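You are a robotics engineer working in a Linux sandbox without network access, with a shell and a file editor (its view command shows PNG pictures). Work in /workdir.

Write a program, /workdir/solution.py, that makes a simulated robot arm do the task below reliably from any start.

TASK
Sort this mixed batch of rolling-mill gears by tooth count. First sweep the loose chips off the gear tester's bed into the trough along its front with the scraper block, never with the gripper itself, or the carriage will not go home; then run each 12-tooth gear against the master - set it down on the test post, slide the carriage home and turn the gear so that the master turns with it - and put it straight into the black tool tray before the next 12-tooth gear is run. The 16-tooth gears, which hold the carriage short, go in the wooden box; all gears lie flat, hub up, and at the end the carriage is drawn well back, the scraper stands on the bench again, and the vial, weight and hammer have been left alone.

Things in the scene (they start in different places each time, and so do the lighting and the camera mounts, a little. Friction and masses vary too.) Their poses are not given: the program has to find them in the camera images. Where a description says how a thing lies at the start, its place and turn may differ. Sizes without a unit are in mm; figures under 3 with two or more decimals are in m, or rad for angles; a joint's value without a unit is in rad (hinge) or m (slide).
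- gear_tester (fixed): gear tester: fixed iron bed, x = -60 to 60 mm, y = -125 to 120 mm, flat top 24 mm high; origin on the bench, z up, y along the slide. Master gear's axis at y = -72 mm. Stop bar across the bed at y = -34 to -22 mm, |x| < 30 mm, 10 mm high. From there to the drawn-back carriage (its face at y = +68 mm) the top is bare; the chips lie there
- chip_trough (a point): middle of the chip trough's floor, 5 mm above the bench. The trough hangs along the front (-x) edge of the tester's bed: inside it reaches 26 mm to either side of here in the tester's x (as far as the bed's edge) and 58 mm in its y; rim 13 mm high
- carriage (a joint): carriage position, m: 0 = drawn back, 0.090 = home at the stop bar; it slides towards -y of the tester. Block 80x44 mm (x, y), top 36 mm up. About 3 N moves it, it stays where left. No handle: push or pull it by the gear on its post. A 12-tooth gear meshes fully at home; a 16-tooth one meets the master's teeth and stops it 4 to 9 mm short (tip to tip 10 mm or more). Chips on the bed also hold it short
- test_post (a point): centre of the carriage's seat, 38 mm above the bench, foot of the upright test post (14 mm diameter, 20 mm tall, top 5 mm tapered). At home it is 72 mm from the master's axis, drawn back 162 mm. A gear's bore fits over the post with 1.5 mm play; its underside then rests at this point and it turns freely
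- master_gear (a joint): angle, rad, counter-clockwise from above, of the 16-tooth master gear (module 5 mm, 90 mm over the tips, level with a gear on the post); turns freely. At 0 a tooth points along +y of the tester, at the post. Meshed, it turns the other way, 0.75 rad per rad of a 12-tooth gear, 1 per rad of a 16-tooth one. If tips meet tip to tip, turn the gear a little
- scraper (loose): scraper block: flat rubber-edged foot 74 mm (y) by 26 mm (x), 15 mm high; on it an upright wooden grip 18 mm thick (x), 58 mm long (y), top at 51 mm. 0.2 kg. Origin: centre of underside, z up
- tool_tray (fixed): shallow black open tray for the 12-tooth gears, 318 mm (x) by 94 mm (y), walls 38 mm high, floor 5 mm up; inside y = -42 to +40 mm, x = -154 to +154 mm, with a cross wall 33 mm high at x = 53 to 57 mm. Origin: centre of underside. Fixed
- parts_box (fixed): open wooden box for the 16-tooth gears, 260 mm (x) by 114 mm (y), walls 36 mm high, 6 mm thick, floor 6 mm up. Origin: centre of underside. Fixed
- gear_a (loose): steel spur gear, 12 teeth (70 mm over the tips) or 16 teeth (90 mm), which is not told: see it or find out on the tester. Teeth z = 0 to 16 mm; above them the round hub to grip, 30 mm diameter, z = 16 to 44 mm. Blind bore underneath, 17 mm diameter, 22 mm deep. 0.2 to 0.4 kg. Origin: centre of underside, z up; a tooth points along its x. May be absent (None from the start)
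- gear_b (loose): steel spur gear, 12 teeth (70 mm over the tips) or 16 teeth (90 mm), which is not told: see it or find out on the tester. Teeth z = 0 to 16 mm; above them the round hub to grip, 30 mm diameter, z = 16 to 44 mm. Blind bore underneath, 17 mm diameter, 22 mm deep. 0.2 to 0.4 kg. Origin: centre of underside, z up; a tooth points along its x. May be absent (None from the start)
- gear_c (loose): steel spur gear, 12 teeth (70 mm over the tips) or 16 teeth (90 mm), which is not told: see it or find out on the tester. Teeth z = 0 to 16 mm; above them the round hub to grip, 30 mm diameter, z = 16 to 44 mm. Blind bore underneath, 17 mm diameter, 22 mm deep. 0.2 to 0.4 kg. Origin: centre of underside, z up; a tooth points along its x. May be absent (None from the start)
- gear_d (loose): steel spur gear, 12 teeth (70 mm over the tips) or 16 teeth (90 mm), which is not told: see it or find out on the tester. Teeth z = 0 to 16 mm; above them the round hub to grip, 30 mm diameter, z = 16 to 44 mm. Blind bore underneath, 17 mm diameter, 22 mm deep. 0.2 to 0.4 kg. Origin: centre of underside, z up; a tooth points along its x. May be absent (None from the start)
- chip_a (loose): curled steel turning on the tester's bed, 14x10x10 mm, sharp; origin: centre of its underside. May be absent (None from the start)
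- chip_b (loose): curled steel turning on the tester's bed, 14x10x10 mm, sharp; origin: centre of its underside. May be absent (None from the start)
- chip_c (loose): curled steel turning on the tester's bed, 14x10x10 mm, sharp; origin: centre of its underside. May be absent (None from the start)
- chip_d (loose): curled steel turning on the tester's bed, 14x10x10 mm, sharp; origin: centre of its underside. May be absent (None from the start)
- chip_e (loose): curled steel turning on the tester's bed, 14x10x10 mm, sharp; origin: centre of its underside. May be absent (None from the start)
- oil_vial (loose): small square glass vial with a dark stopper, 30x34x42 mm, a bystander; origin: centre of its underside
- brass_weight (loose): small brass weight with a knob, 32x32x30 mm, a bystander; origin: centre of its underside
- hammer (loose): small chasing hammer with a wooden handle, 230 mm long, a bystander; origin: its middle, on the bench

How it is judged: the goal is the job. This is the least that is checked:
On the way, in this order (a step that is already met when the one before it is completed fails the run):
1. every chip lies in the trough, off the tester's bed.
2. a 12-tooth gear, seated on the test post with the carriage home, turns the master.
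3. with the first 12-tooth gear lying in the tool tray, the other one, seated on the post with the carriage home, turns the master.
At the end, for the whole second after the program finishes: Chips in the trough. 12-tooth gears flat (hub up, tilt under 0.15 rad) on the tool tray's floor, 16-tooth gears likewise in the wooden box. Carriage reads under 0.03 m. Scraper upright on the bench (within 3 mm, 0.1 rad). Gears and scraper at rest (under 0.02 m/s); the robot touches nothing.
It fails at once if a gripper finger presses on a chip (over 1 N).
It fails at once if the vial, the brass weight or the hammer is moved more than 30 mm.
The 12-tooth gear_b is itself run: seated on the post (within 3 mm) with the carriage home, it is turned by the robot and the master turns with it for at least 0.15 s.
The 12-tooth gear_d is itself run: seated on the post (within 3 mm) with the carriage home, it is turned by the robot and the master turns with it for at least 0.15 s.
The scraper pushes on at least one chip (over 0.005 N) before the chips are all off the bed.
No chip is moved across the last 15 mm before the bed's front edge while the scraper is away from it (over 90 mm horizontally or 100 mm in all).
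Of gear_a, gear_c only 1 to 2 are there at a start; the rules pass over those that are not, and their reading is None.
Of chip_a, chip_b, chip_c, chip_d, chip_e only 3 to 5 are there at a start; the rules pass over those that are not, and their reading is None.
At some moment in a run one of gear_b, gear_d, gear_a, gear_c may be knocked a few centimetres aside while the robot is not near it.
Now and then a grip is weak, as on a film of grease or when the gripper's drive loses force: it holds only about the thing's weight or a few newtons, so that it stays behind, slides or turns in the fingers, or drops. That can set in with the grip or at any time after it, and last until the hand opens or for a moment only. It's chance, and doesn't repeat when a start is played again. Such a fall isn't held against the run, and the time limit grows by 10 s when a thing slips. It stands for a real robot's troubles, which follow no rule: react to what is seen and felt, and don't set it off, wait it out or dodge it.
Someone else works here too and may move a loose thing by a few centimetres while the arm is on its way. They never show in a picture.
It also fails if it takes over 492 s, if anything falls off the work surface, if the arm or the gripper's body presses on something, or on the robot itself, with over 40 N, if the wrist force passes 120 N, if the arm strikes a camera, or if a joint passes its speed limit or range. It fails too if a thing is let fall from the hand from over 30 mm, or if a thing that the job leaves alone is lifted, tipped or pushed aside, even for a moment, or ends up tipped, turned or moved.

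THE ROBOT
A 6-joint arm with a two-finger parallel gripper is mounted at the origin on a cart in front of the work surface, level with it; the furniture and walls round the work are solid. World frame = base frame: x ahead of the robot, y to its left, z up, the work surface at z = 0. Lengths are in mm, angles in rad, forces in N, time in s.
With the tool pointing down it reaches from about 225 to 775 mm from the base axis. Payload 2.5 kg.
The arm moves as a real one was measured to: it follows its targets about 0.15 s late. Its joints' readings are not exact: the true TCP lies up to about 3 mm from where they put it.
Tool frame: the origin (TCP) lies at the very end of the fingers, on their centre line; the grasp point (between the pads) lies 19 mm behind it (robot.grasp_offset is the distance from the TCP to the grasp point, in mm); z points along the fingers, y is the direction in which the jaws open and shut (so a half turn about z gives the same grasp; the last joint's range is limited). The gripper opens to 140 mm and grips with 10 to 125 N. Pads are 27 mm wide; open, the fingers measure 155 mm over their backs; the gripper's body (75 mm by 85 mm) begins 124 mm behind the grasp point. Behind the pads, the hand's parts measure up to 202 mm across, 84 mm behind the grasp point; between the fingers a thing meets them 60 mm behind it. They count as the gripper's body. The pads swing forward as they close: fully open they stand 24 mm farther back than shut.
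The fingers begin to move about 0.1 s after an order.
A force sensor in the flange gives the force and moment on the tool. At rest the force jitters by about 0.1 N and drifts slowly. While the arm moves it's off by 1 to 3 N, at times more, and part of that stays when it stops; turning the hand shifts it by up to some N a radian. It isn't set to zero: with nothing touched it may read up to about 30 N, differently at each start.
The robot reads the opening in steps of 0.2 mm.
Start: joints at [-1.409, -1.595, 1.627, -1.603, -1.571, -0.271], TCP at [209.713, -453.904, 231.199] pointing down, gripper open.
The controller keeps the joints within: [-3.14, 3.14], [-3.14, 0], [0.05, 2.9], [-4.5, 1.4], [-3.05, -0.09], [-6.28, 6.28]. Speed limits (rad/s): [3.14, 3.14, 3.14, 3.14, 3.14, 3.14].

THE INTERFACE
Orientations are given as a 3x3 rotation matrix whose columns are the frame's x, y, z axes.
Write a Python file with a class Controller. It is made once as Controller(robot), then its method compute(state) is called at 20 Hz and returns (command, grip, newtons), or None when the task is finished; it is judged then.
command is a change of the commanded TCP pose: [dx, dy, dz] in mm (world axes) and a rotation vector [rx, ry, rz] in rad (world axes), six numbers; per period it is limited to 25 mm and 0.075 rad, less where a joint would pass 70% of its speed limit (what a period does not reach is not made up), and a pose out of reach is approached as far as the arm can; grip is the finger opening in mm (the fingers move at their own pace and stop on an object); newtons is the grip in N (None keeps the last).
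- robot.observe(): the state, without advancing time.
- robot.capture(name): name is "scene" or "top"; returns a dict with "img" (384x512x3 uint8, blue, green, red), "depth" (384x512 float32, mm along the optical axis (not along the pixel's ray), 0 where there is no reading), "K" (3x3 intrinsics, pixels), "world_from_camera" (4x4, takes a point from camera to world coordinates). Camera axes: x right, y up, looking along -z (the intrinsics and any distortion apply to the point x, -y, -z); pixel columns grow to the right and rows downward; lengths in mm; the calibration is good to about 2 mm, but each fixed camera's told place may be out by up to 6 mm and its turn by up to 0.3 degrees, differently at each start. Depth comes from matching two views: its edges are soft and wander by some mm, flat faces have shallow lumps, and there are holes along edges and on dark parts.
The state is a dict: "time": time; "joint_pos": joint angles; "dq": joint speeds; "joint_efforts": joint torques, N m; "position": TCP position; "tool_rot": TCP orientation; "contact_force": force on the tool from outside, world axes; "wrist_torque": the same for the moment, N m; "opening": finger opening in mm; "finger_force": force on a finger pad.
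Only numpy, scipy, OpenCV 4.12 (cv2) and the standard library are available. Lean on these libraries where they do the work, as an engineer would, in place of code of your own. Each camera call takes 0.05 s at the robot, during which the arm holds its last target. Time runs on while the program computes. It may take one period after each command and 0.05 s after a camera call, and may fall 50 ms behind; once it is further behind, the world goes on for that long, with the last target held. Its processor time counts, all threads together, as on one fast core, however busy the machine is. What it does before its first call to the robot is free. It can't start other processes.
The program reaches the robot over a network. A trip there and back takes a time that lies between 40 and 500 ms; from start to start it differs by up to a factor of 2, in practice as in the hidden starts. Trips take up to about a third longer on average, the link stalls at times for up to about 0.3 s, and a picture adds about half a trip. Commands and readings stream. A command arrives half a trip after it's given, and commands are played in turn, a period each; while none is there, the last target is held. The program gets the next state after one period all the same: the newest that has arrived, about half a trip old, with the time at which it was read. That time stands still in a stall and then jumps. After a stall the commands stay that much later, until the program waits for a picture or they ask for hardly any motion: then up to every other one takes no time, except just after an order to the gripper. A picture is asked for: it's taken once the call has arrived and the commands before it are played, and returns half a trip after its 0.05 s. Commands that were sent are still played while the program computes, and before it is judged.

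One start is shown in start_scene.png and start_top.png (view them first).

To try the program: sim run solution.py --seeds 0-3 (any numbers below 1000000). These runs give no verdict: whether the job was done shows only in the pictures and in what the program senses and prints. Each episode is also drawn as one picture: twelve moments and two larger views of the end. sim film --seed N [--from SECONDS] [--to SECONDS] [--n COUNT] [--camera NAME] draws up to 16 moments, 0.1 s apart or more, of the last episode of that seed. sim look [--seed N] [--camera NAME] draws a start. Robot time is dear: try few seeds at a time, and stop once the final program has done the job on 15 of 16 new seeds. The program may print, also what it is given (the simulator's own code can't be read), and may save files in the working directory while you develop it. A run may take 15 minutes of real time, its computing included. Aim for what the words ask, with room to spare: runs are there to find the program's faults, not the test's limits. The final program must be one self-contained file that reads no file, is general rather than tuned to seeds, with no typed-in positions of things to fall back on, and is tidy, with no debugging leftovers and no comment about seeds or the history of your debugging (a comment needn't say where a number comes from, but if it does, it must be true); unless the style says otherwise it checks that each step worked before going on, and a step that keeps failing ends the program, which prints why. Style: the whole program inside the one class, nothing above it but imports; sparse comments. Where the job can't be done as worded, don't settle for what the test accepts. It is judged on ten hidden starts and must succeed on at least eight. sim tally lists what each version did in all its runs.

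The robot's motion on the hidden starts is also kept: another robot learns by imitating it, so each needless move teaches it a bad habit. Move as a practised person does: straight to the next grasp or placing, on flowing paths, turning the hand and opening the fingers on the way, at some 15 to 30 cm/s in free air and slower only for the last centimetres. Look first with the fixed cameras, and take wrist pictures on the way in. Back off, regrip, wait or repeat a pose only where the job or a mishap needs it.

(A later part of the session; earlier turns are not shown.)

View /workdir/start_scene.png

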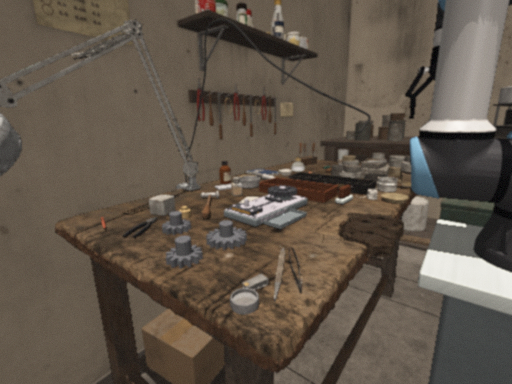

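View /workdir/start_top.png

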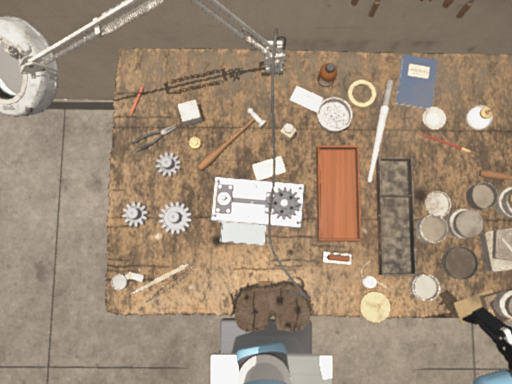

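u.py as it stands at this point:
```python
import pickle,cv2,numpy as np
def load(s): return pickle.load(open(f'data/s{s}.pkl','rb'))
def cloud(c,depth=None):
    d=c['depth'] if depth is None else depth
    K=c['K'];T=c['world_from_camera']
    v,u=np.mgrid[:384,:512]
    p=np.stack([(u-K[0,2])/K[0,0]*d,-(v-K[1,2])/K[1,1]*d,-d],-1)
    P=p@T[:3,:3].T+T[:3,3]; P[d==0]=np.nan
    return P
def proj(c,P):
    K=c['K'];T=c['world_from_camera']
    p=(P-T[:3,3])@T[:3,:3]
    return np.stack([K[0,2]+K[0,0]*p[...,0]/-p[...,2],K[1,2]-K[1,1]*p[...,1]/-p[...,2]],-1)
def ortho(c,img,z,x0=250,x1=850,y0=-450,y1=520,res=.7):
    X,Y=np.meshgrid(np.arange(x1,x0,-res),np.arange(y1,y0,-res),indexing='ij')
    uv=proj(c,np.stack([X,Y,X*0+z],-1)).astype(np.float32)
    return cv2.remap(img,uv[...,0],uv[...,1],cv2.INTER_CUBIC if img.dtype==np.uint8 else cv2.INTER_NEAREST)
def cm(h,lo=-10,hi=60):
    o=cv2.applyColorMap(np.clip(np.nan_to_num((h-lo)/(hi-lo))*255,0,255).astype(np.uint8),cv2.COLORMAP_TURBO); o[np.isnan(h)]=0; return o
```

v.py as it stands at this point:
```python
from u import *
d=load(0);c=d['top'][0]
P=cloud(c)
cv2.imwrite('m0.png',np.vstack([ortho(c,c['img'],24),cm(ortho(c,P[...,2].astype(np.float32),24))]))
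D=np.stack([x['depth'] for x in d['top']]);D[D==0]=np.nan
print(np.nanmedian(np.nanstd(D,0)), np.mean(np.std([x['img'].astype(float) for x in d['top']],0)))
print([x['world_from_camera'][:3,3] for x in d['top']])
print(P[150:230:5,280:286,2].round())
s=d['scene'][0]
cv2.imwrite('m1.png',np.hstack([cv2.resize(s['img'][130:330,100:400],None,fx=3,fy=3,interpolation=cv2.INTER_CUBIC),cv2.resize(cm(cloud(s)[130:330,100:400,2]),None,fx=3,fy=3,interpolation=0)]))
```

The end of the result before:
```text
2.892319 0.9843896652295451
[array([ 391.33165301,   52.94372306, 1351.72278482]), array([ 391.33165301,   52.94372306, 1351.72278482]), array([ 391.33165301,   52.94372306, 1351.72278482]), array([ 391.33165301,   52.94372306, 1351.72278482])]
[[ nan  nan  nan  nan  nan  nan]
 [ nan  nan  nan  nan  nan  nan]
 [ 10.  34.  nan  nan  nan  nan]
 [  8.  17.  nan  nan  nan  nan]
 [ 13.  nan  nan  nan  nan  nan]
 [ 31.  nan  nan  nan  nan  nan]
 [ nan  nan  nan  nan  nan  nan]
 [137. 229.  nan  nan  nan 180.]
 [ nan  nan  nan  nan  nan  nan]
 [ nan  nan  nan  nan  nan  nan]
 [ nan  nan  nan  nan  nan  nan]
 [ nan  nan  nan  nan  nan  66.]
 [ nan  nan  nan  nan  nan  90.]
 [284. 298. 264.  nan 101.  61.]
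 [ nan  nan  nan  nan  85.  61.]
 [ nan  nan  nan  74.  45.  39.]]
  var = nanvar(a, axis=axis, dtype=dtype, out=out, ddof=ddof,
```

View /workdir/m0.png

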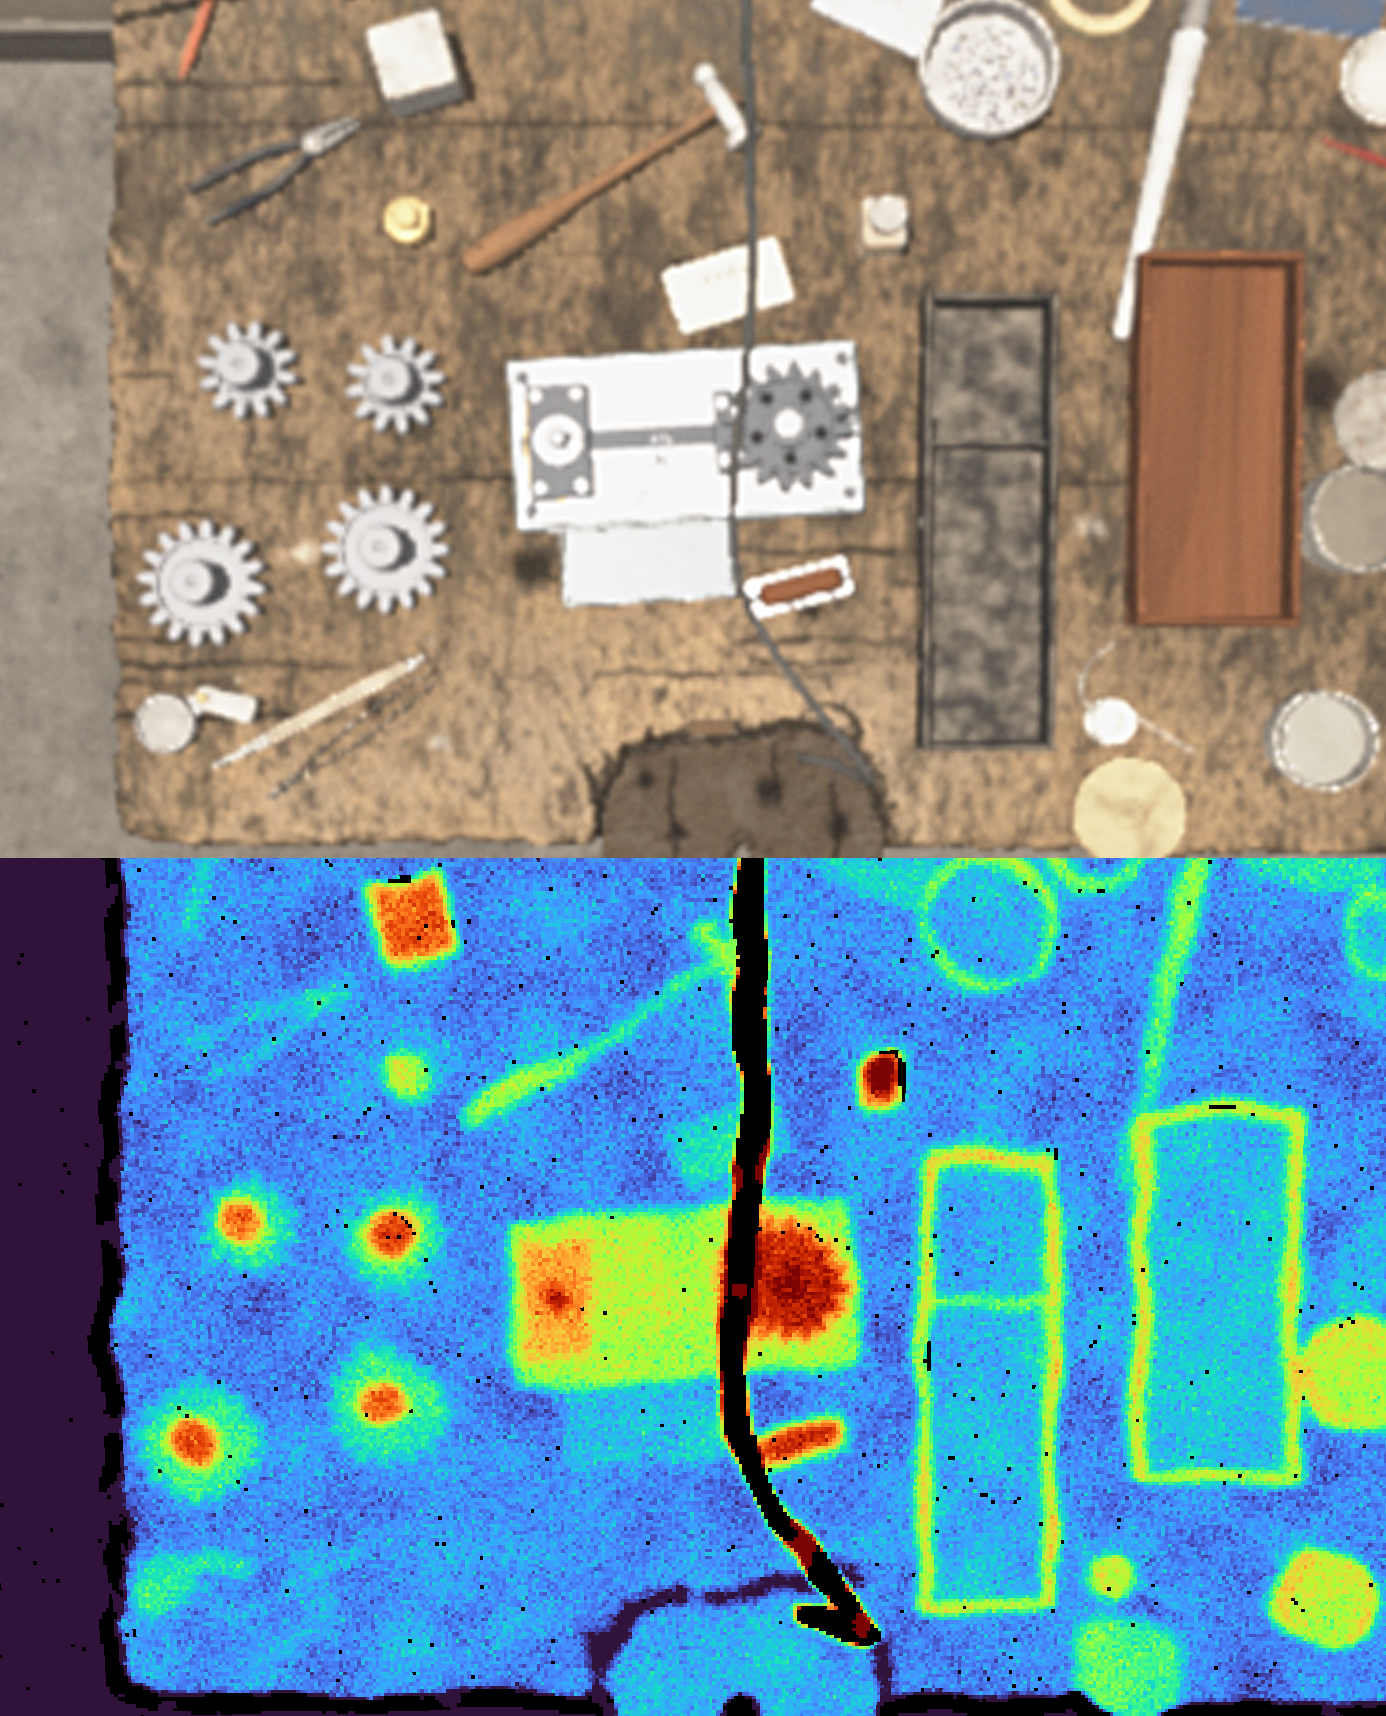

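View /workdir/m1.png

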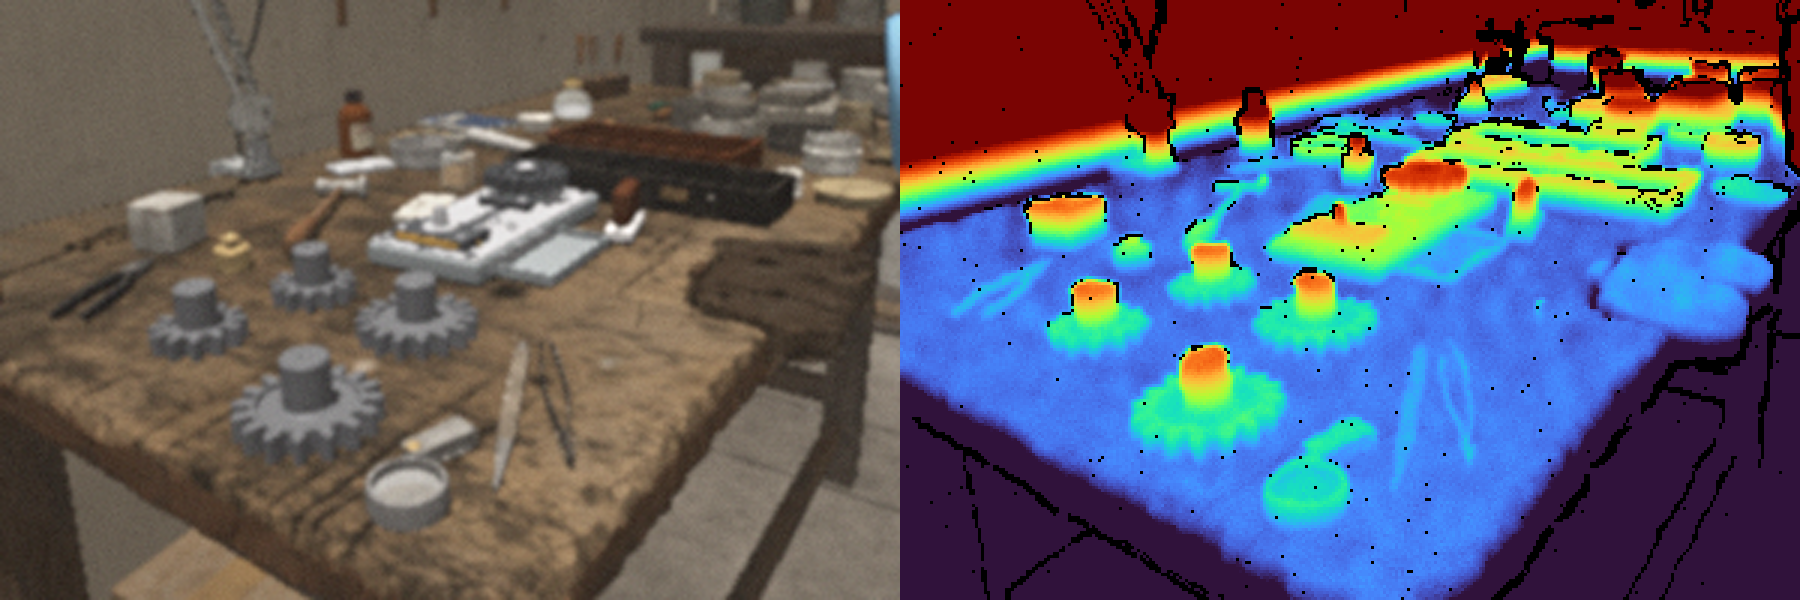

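```bash
cd /workdir; cat > v.py <<'E'
from u import *
import warnings; warnings.simplefilter('ignore')
rows=[]
for s in [0,1,2,3,6,11]:
    d=load(s);c=d['top'][0]
    img=np.mean([x['img'] for x in d['top']],0).astype(np.uint8)
    D=np.stack([x['depth'] for x in d['top']]);D[D==0]=np.nan
    P=cloud(c,np.nan_to_num(np.nanmean(D,0)))
    kw=dict(x0=400,x1=660,y0=-130,y1=200,res=.7)
    o=ortho(c,img,24,**kw)
    o2=np.clip((o.astype(float)-190)*4,0,255).astype(np.uint8)
    sc=d['scene'][0]
    uv=proj(sc,np.array([540,30,24.])).astype(int)
    im=np.mean([x['img'] for x in d['scene']],0).astype(np.uint8)[uv[1]-31:uv[1]+31,uv[0]-45:uv[0]+45]
    rows.append(np.hstack([o,o2,cm(ortho(c,P[...,2].astype(np.float32),24,**kw),10,50),cv2.resize(im,(540,o.shape[0]),interpolation=cv2.INTER_CUBIC)]))
cv2.imwrite('m0.png',np.vstack(rows[:3]));cv2.imwrite('m1.png',np.vstack(rows[3:]))
E
python3 v.py; sim look --seed 0; sim look --seed 0 --camera wrist; ls pics
```

View /workdir/m0.png

View /workdir/m1.png

```text
picture: /workdir/pics/look_1.png
look_1.png
refused: cameras: scene, top
```

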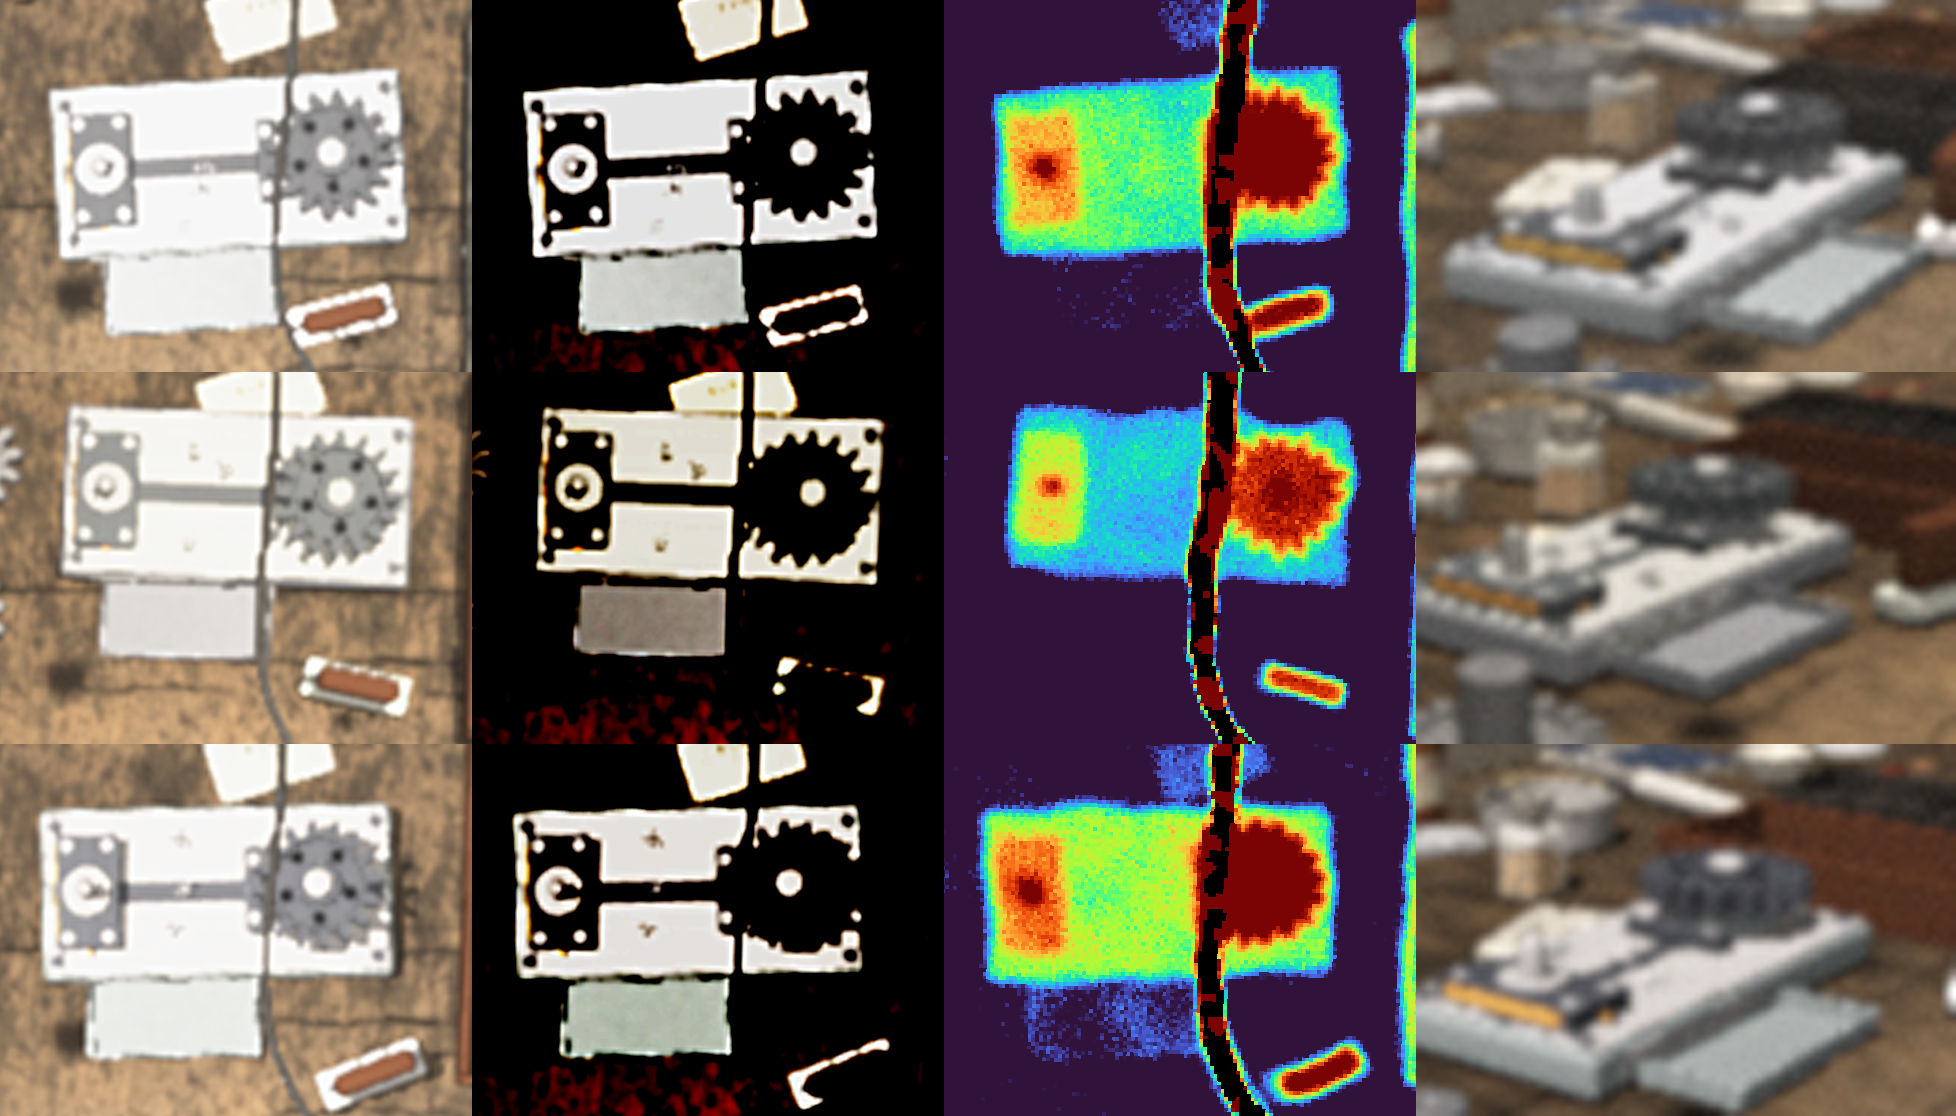

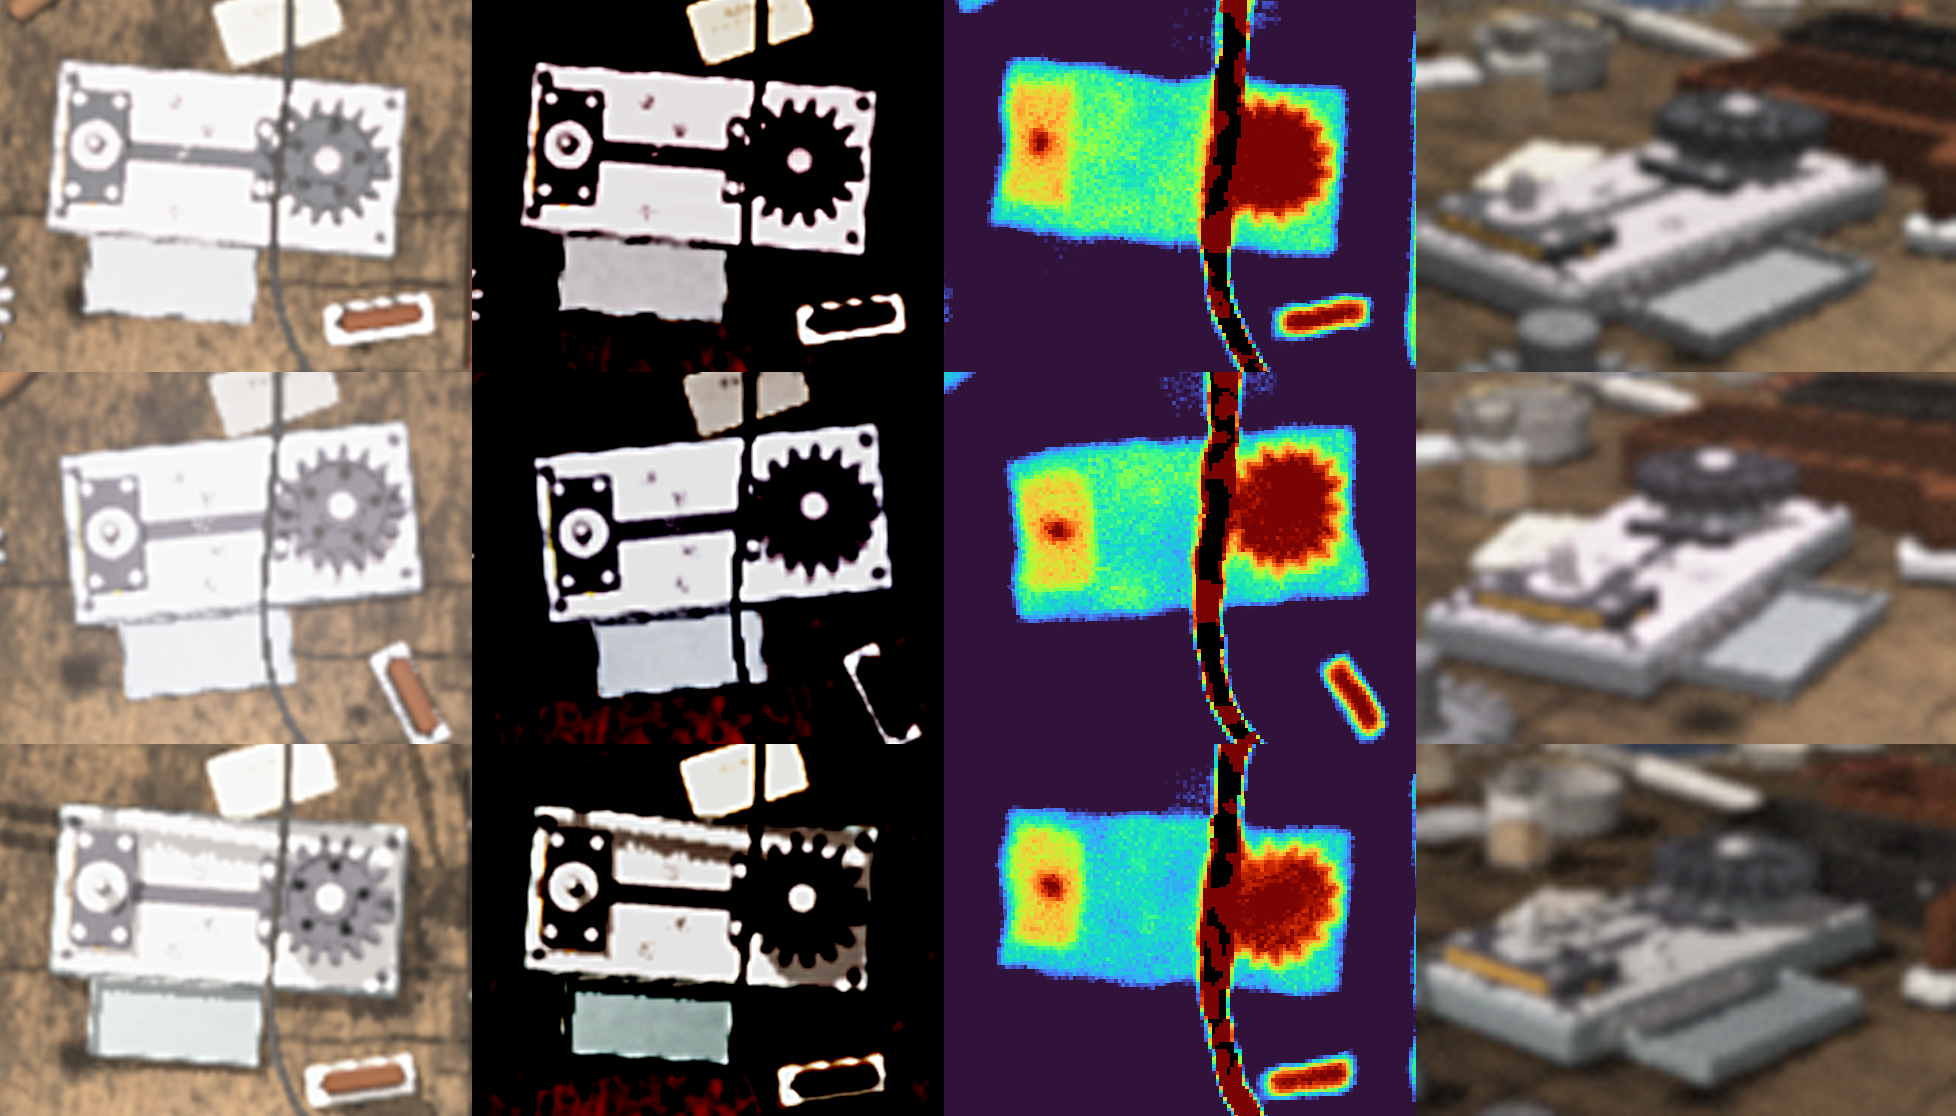

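```bash
cd /workdir; cat > v.py <<'E'
from u import *
import warnings; warnings.simplefilter('ignore')
ims=[]
for s in range(12):
  d=load(s); out=[]
  for cam in ['top','scene']:
    c=d[cam][0]
    D=np.stack([x['depth'] for x in d[cam]]);D[D==0]=np.nan
    P=cloud(c,np.nan_to_num(np.nanmean(D,0)))
    Q=P.reshape(-1,3);Q=Q[(np.abs(Q[:,2])<15)&(Q[:,0]>280)&(Q[:,0]<950)&(Q[:,1]<420)&(Q[:,1]>-600)]
    A=np.c_[Q[:,0]-550,Q[:,1],np.ones(len(Q))];m=np.ones(len(Q),bool)
    for t in [8,5,4,3,3,3,3]:
        k=np.linalg.lstsq(A[m],Q[m,2],rcond=None)[0];r=Q[:,2]-A@k;m=np.abs(r)<t
    out+= [np.degrees(k[0]),np.degrees(k[1]),k[2],r[m].std()]
    if s<4:
        h=P[...,2]-((P[...,0]-550)*k[0]+P[...,1]*k[1]+k[2])
        ims.append(cm(h,-6,6))
  print(s,np.round(out,2))
cv2.imwrite('m0.png',np.vstack([np.hstack(ims[0::2]),np.hstack(ims[1::2])]))
E
python3 v.py
cat > ex1.py <<'E'
import numpy as np, pickle
from scipy.spatial.transform import Rotation as Ro
class Controller:
    def __init__(s, robot):
        s.r=robot; s.st=robot.observe(); s.p=s.st['position'].copy(); R=s.st['tool_rot']; s.yaw=np.arctan2(R[1,1],R[0,1]); s.g=140; s.log=[]; s.pics=[]; s.gen=s.run()
    def go(s,p,yaw,T):
        p0=s.p.copy();y0=s.yaw;n=int(T*20)
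        for i in range(1,n+1):
            u=i/n;u=u*u*(3-2*u);q=p0+(np.array(p)-p0)*u;y=y0+(yaw-y0)*u
            d=np.r_[q-s.p,0,0,y-s.yaw];s.p=q;s.yaw=y
            yield d
    def wait(s,n):
        for i in range(n): yield np.zeros(6)
    def snap(s):
        s.pics.append((s.r.capture('top'),s.r.capture('scene'),s.r.observe()))
    def run(s):
        s.snap(); y=s.yaw; print(y)
        s.g=60
        for p,yaw in [((400,-60,90),-np.pi),((540,50,90),-np.pi),((540,140,90),-np.pi/2),((560,300,80),-np.pi/2),((450,400,80),-np.pi/2),((500,-300,90),-np.pi/2)]:
            yield from s.go(p,yaw,2.5 if p[1]<0 else 1.5); yield from s.wait(15); s.snap()
        s.g=0; yield from s.wait(30); s.snap(); s.g=50; yield from s.wait(30)
        pickle.dump((s.log,s.pics),open('/workdir/data/ex1.pkl','wb'))
    def compute(s,st):
        s.st=st
        d=next(s.gen,None)
        if d is None: return None
        s.log.append((st,s.p.copy(),s.yaw,s.g))
        return d,s.g,30
E
sim run ex1.py --seeds 0
cat > v2.py <<'E'
from u import *
log,pics=pickle.load(open('data/ex1.pkl','rb'))
cv2.imwrite('m1.png',np.vstack([np.hstack([p[k]['img'] for p in pics[j:j+3]]) for j in (1,4) for k in (0,1)]))
np.set_printoptions(precision=2,suppress=True,linewidth=200)
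for st,p,y,g in log[:72:2]+log[-62::2]: print(round(st['time'],2),p,st['position']-p,g,round(st['opening'],1),st['contact_force'],st['wrist_torque'],round(st['finger_force'],1))
E
python3 v2.py
```

View /workdir/m0.png

View /workdir/m1.png

```text
0 [-0.1  -0.03  2.94  1.54 -0.17  0.19 -0.69  1.06]
1 [-0.1   0.17 -3.09  1.55  0.07  0.09 -3.77  1.14]
2 [ 0.07  0.12  6.43  1.55  0.07  0.2  -6.23  1.16]
3 [-0.11 -0.29  1.55  1.56  0.14 -0.21  2.08  1.13]
4 [-0.18 -0.01 -3.8   1.54 -0.13 -0.09  2.74  1.11]
5 [-0.07 -0.06 -5.67  1.56 -0.07 -0.14  1.63  1.09]
6 [ 0.07 -0.2   0.53  1.57  0.11 -0.04  3.64  1.1 ]
7 [ 0.26  0.03 -2.1   1.55 -0.05  0.07 -3.59  1.12]
8 [-0.15 -0.01  3.33  1.55  0.26 -0.19  3.48  1.14]
9 [-0.01 -0.09  2.14  1.57  0.1   0.14 -1.61  1.11]
10 [-0.07  0.22 -2.79  1.57  0.09  0.09  1.02  1.09]
11 [-0.27 -0.05 -1.57  1.55 -0.14 -0.11  0.21  1.14]
seed 0: ran (29.47 s)
  peaks (forces smoothed over 0.04 s; joint_speed as a share of its limit): {'wrist_N': 0.82, 'joint_speed': 0.42}
  printed:
    -2.7087683268957257
seed 0 drawn, picture: /workdir/pics/film_15_0.png
1 run
0.0 [ 209.92 -453.42  231.01] [-0.23 -0.47  0.17] 60 139.9 [  3.91   7.11 -11.88] [ 0.22 -0.02  0.06] 0.0
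1.11 [ 211.67 -449.8   229.72] [-1.96 -4.1   1.48] 60 139.9 [  4.05   7.07 -11.98] [ 0.22 -0.02  0.07] 0.0
1.22 [ 215.03 -442.86  227.23] [ -5.31 -11.04   3.97] 60 139.9 [  3.89   7.14 -11.91] [ 0.22 -0.02  0.06] 0.0
1.31 [ 219.84 -432.89  223.65] [-10.14 -21.01   7.54] 60 139.9 [  3.94   7.19 -11.64] [ 0.23 -0.02  0.06] 0.0
1.4 [ 225.97 -420.2   219.1 ] [-16.27 -33.7   12.1 ] 60 139.9 [  4.03   7.15 -12.  ] [ 0.22 -0.02  0.05] 0.0
1.49 [ 233.28 -405.08  213.69] [-23.43 -48.58  17.43] 60 135.9 [  3.94   6.76 -12.15] [ 0.17 -0.01  0.07] 0.0
1.59 [ 241.6  -387.85  207.51] [-30.94 -64.08  22.93] 60 111.4 [  3.43   6.98 -11.73] [0.16 0.02 0.06] 0.0
1.71 [ 250.8  -368.81  200.68] [-37.57 -77.84  27.87] 60 82.2 [  3.74   6.78 -12.16] [0.16 0.02 0.06] 0.0
1.78 [ 260.73 -348.25  193.32] [-45.07 -93.44  33.47] 60 63.4 [  2.16   6.87 -12.32] [0.15 0.02 0.06] 0.0
1.89 [ 271.25 -326.48  185.51] [ -50.49 -104.75   37.52] 60 60.0 [  4.7    6.75 -11.65] [0.17 0.01 0.07] 0.0
1.98 [ 282.21 -303.81  177.39] [ -55.82 -115.91   41.54] 60 60.0 [  3.93   6.22 -11.91] [ 0.18 -0.    0.06] 0.0
2.09 [ 293.45 -280.53  169.04] [ -59.16 -122.99   44.13] 60 60.0 [  3.84   6.74 -12.24] [0.18 0.01 0.06] 0.0
2.21 [ 304.85 -256.94  160.59] [ -60.65 -126.27   45.28] 60 60.0 [  1.81   6.63 -11.68] [0.19 0.01 0.07] 0.0
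2.31 [ 316.24 -233.36  152.14] [ -62.65 -130.6    46.89] 60 60.0 [  4.29   7.58 -10.58] [ 0.19 -0.04  0.06] 0.0
2.42 [ 327.49 -210.08  143.79] [ -62.93 -131.36   47.17] 60 60.0 [  4.73   6.78 -11.91] [ 0.2  -0.03  0.06] 0.0
2.51 [ 338.45 -187.41  135.67] [ -64.09 -133.94   48.06] 60 60.0 [  3.51   5.43 -12.92] [ 0.19 -0.04  0.06] 0.0
2.61 [ 348.96 -165.64  127.86] [ -63.6  -133.02   47.72] 60 60.0 [  4.76   5.94 -12.41] [ 0.21 -0.06  0.06] 0.0
2.72 [ 358.89 -145.08  120.49] [ -61.28 -128.38   46.03] 60 60.0 [  5.47   8.49 -13.51] [ 0.23 -0.05  0.07] 0.0
2.82 [ 368.1  -126.03  113.67] [ -59.08 -123.95   44.45] 60 60.0 [  5.58   6.8  -11.91] [ 0.22 -0.07  0.07] 0.0
2.91 [ 376.42 -108.8   107.49] [ -57.05 -119.76   42.9 ] 60 60.0 [  6.25   5.44 -12.35] [ 0.22 -0.09  0.06] 0.0
3.01 [383.72 -93.69 102.08] [ -53.22 -111.82   40.02] 60 60.0 [  3.8    4.58 -11.72] [ 0.23 -0.07  0.06] 0.0
3.11 [389.85 -81.    97.53] [ -48.55 -102.13   36.56] 60 60.0 [  7.09   7.65 -12.25] [ 0.24 -0.1   0.07] 0.0
3.21 [394.67 -71.03  93.95] [-43.1  -90.7   32.42] 60 60.0 [  5.5    5.29 -12.15] [ 0.25 -0.1   0.07] 0.0
3.32 [398.03 -64.08  91.46] [-36.05 -75.88  27.11] 60 60.0 [  7.06   4.38 -12.07] [ 0.26 -0.11  0.07] 0.0
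3.39 [399.77 -60.47  90.17] [-31.06 -65.51  23.45] 60 60.0 [  5.4    5.77 -11.57] [ 0.26 -0.11  0.07] 0.0
3.52 [400. -60.  90.] [-21.26 -44.99  16.11] 60 60.0 [  6.95   6.75 -13.03] [ 0.26 -0.12  0.07] 0.0
3.61 [400. -60.  90.] [-15.02 -31.71  11.34] 60 60.0 [  6.32   6.31 -14.11] [ 0.26 -0.13  0.06] 0.0
3.7 [400. -60.  90.] [ -9.72 -20.55   7.35] 60 60.0 [  6.61   5.74 -11.87] [ 0.28 -0.14  0.06] 0.0
3.82 [400. -60.  90.] [-4.58 -9.76  3.49] 60 60.0 [  7.97   5.86 -12.07] [ 0.26 -0.16  0.06] 0.0
3.92 [400. -60.  90.] [-1.85 -3.85  1.36] 60 60.0 [  6.95   6.38 -12.88] [ 0.29 -0.15  0.07] 0.0
4.01 [400. -60.  90.] [-0.62 -1.26  0.49] 60 60.0 [  6.59   6.61 -12.04] [ 0.26 -0.13  0.07] 0.0
4.12 [400. -60.  90.] [-0.15 -0.3   0.11] 60 60.0 [  6.7    5.75 -11.97] [ 0.24 -0.13  0.07] 0.0
4.21 [400. -60.  90.] [-0.02 -0.1   0.06] 60 60.0 [  6.58   5.99 -11.95] [ 0.24 -0.12  0.07] 0.0
5.47 [401.78 -58.6   90.  ] [-1.76 -1.42  0.03] 60 60.0 [  6.63   6.11 -12.02] [ 0.23 -0.12  0.07] 0.0
5.58 [406.8  -54.65  90.  ] [-6.77 -5.37  0.04] 60 60.0 [  6.74   6.05 -12.4 ] [ 0.23 -0.12  0.07] 0.0
5.68 [414.56 -48.56  90.  ] [-14.53 -11.46   0.03] 60 60.0 [  6.78   5.96 -11.85] [ 0.23 -0.13  0.07] 0.0
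22.32 [ 500. -300.   90.] [-0.02  0.27 -0.02] 60 60.0 [ -4.09   4.99 -12.03] [0.03 0.17 0.05] 0.0
22.43 [ 500. -300.   90.] [-0.01  0.03  0.  ] 0 60.0 [ -3.76   4.97 -11.95] [0.04 0.17 0.05] 0.0
23.71 [ 500. -300.   90.] [ 0.02 -0.02  0.02] 0 60.0 [ -4.08   4.92 -12.4 ] [0.04 0.16 0.05] 0.0
23.79 [ 500. -300.   90.] [ 0.02 -0.03  0.03] 0 60.0 [ -4.23   4.88 -12.2 ] [0.05 0.16 0.06] 0.0
23.91 [ 500. -300.   90.] [ 0.01 -0.02  0.03] 0 60.0 [ -3.81   4.72 -12.09] [0.04 0.16 0.05] 0.0
23.97 [ 500. -300.   90.] [ 0.02 -0.02  0.02] 0 60.0 [ -4.14   4.99 -12.2 ] [0.05 0.16 0.05] 0.0
24.06 [ 500. -300.   90.] [ 0.02 -0.01  0.01] 0 59.2 [ -4.07   4.76 -12.33] [0.04 0.15 0.05] 0.0
24.06 [ 500. -300.   90.] [ 0.02 -0.01  0.01] 0 59.2 [ -4.07   4.76 -12.33] [0.04 0.15 0.05] 0.0
24.3 [ 500. -300.   90.] [ 0.01 -0.03  0.02] 0 1.4 [ -3.9   4.7 -12.2] [0.05 0.16 0.05] 0.0
24.41 [ 500. -300.   90.] [ 0.03 -0.03  0.04] 0 0.0 [ -4.15   5.11 -12.14] [0.04 0.16 0.06] 0.0
24.49 [ 500. -300.   90.] [ 0.03 -0.05  0.05] 0 0.0 [ -3.81   4.9  -12.18] [0.04 0.17 0.05] 0.0
24.59 [ 500. -300.   90.] [-0.   -0.01  0.01] 0 0.0 [ -3.89   4.83 -11.84] [0.05 0.17 0.05] 0.0
24.71 [ 500. -300.   90.] [ 0.01 -0.03  0.02] 0 0.0 [ -3.99   4.68 -12.29] [0.04 0.16 0.05] 0.0
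24.8 [ 500. -300.   90.] [ 0.02 -0.01  0.03] 0 0.0 [ -3.87   5.26 -12.21] [0.05 0.16 0.05] 0.0
24.87 [ 500. -300.   90.] [ 0.03 -0.04  0.05] 0 0.0 [ -4.01   4.68 -12.33] [0.05 0.17 0.05] 0.0
25.01 [ 500. -300.   90.] [-0.01 -0.02 -0.03] 0 0.0 [ -4.36   4.92 -11.98] [0.05 0.17 0.05] 0.0
25.1 [ 500. -300.   90.] [0.02 0.01 0.02] 50 0.0 [ -4.19   4.55 -12.17] [0.04 0.17 0.05] 0.0
26.4 [ 500. -300.   90.] [ 0.01 -0.02  0.01] 50 0.0 [ -4.12   4.88 -12.06] [0.05 0.16 0.05] 0.0
26.49 [ 500. -300.   90.] [ 0.01 -0.   -0.  ] 50 0.0 [ -3.93   4.93 -12.14] [0.04 0.17 0.05] 0.0
26.6 [ 500. -300.   90.] [ 0.04 -0.01  0.02] 50 0.0 [ -4.17   4.65 -12.22] [0.05 0.17 0.05] 0.0
26.7 [ 500. -300.   90.] [ 0.02 -0.01  0.01] 50 0.0 [ -3.95   4.89 -12.21] [0.04 0.17 0.05] 0.0
26.79 [ 500. -300.   90.] [-0.01 -0.03  0.02] 50 10.0 [ -4.17   4.84 -12.48] [0.04 0.17 0.05] 0.0
26.9 [ 500. -300.   90.] [ 0.01 -0.05  0.04] 50 36.9 [ -4.19   4.46 -12.06] [0.04 0.16 0.05] 0.0
26.92 [ 500. -300.   90.] [ 0.01  0.   -0.  ] 50 41.0 [ -4.02   4.71 -12.2 ] [0.04 0.17 0.05] 0.0
26.92 [ 500. -300.   90.] [ 0.01  0.   -0.  ] 50 41.0 [ -4.02   4.71 -12.2 ] [0.04 0.17 0.05] 0.0
27.18 [ 500. -300.   90.] [ 0.03 -0.   -0.  ] 50 50.0 [ -3.99   4.66 -12.23] [0.05 0.17 0.05] 0.0
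27.3 [ 500. -300.   90.] [ 0.03 -0.01  0.02] 50 50.0 [ -3.94   4.68 -12.25] [0.04 0.16 0.06] 0.0
27.39 [ 500. -300.   90.] [-0.01 -0.02  0.  ] 50 50.0 [ -4.15   4.86 -12.44] [0.04 0.17 0.05] 0.0
27.49 [ 500. -300.   90.] [ 0.01  0.02 -0.01] 50 50.0 [ -3.81   4.89 -12.12] [0.04 0.16 0.05] 0.0
27.59 [ 500. -300.   90.] [0.02 0.01 0.02] 50 50.0 [ -3.95   4.82 -12.12] [0.05 0.16 0.05] 0.0
27.69 [ 500. -300.   90.] [ 0.02 -0.02  0.01] 50 50.0 [ -3.82   4.76 -12.33] [0.04 0.17 0.05] 0.0
```

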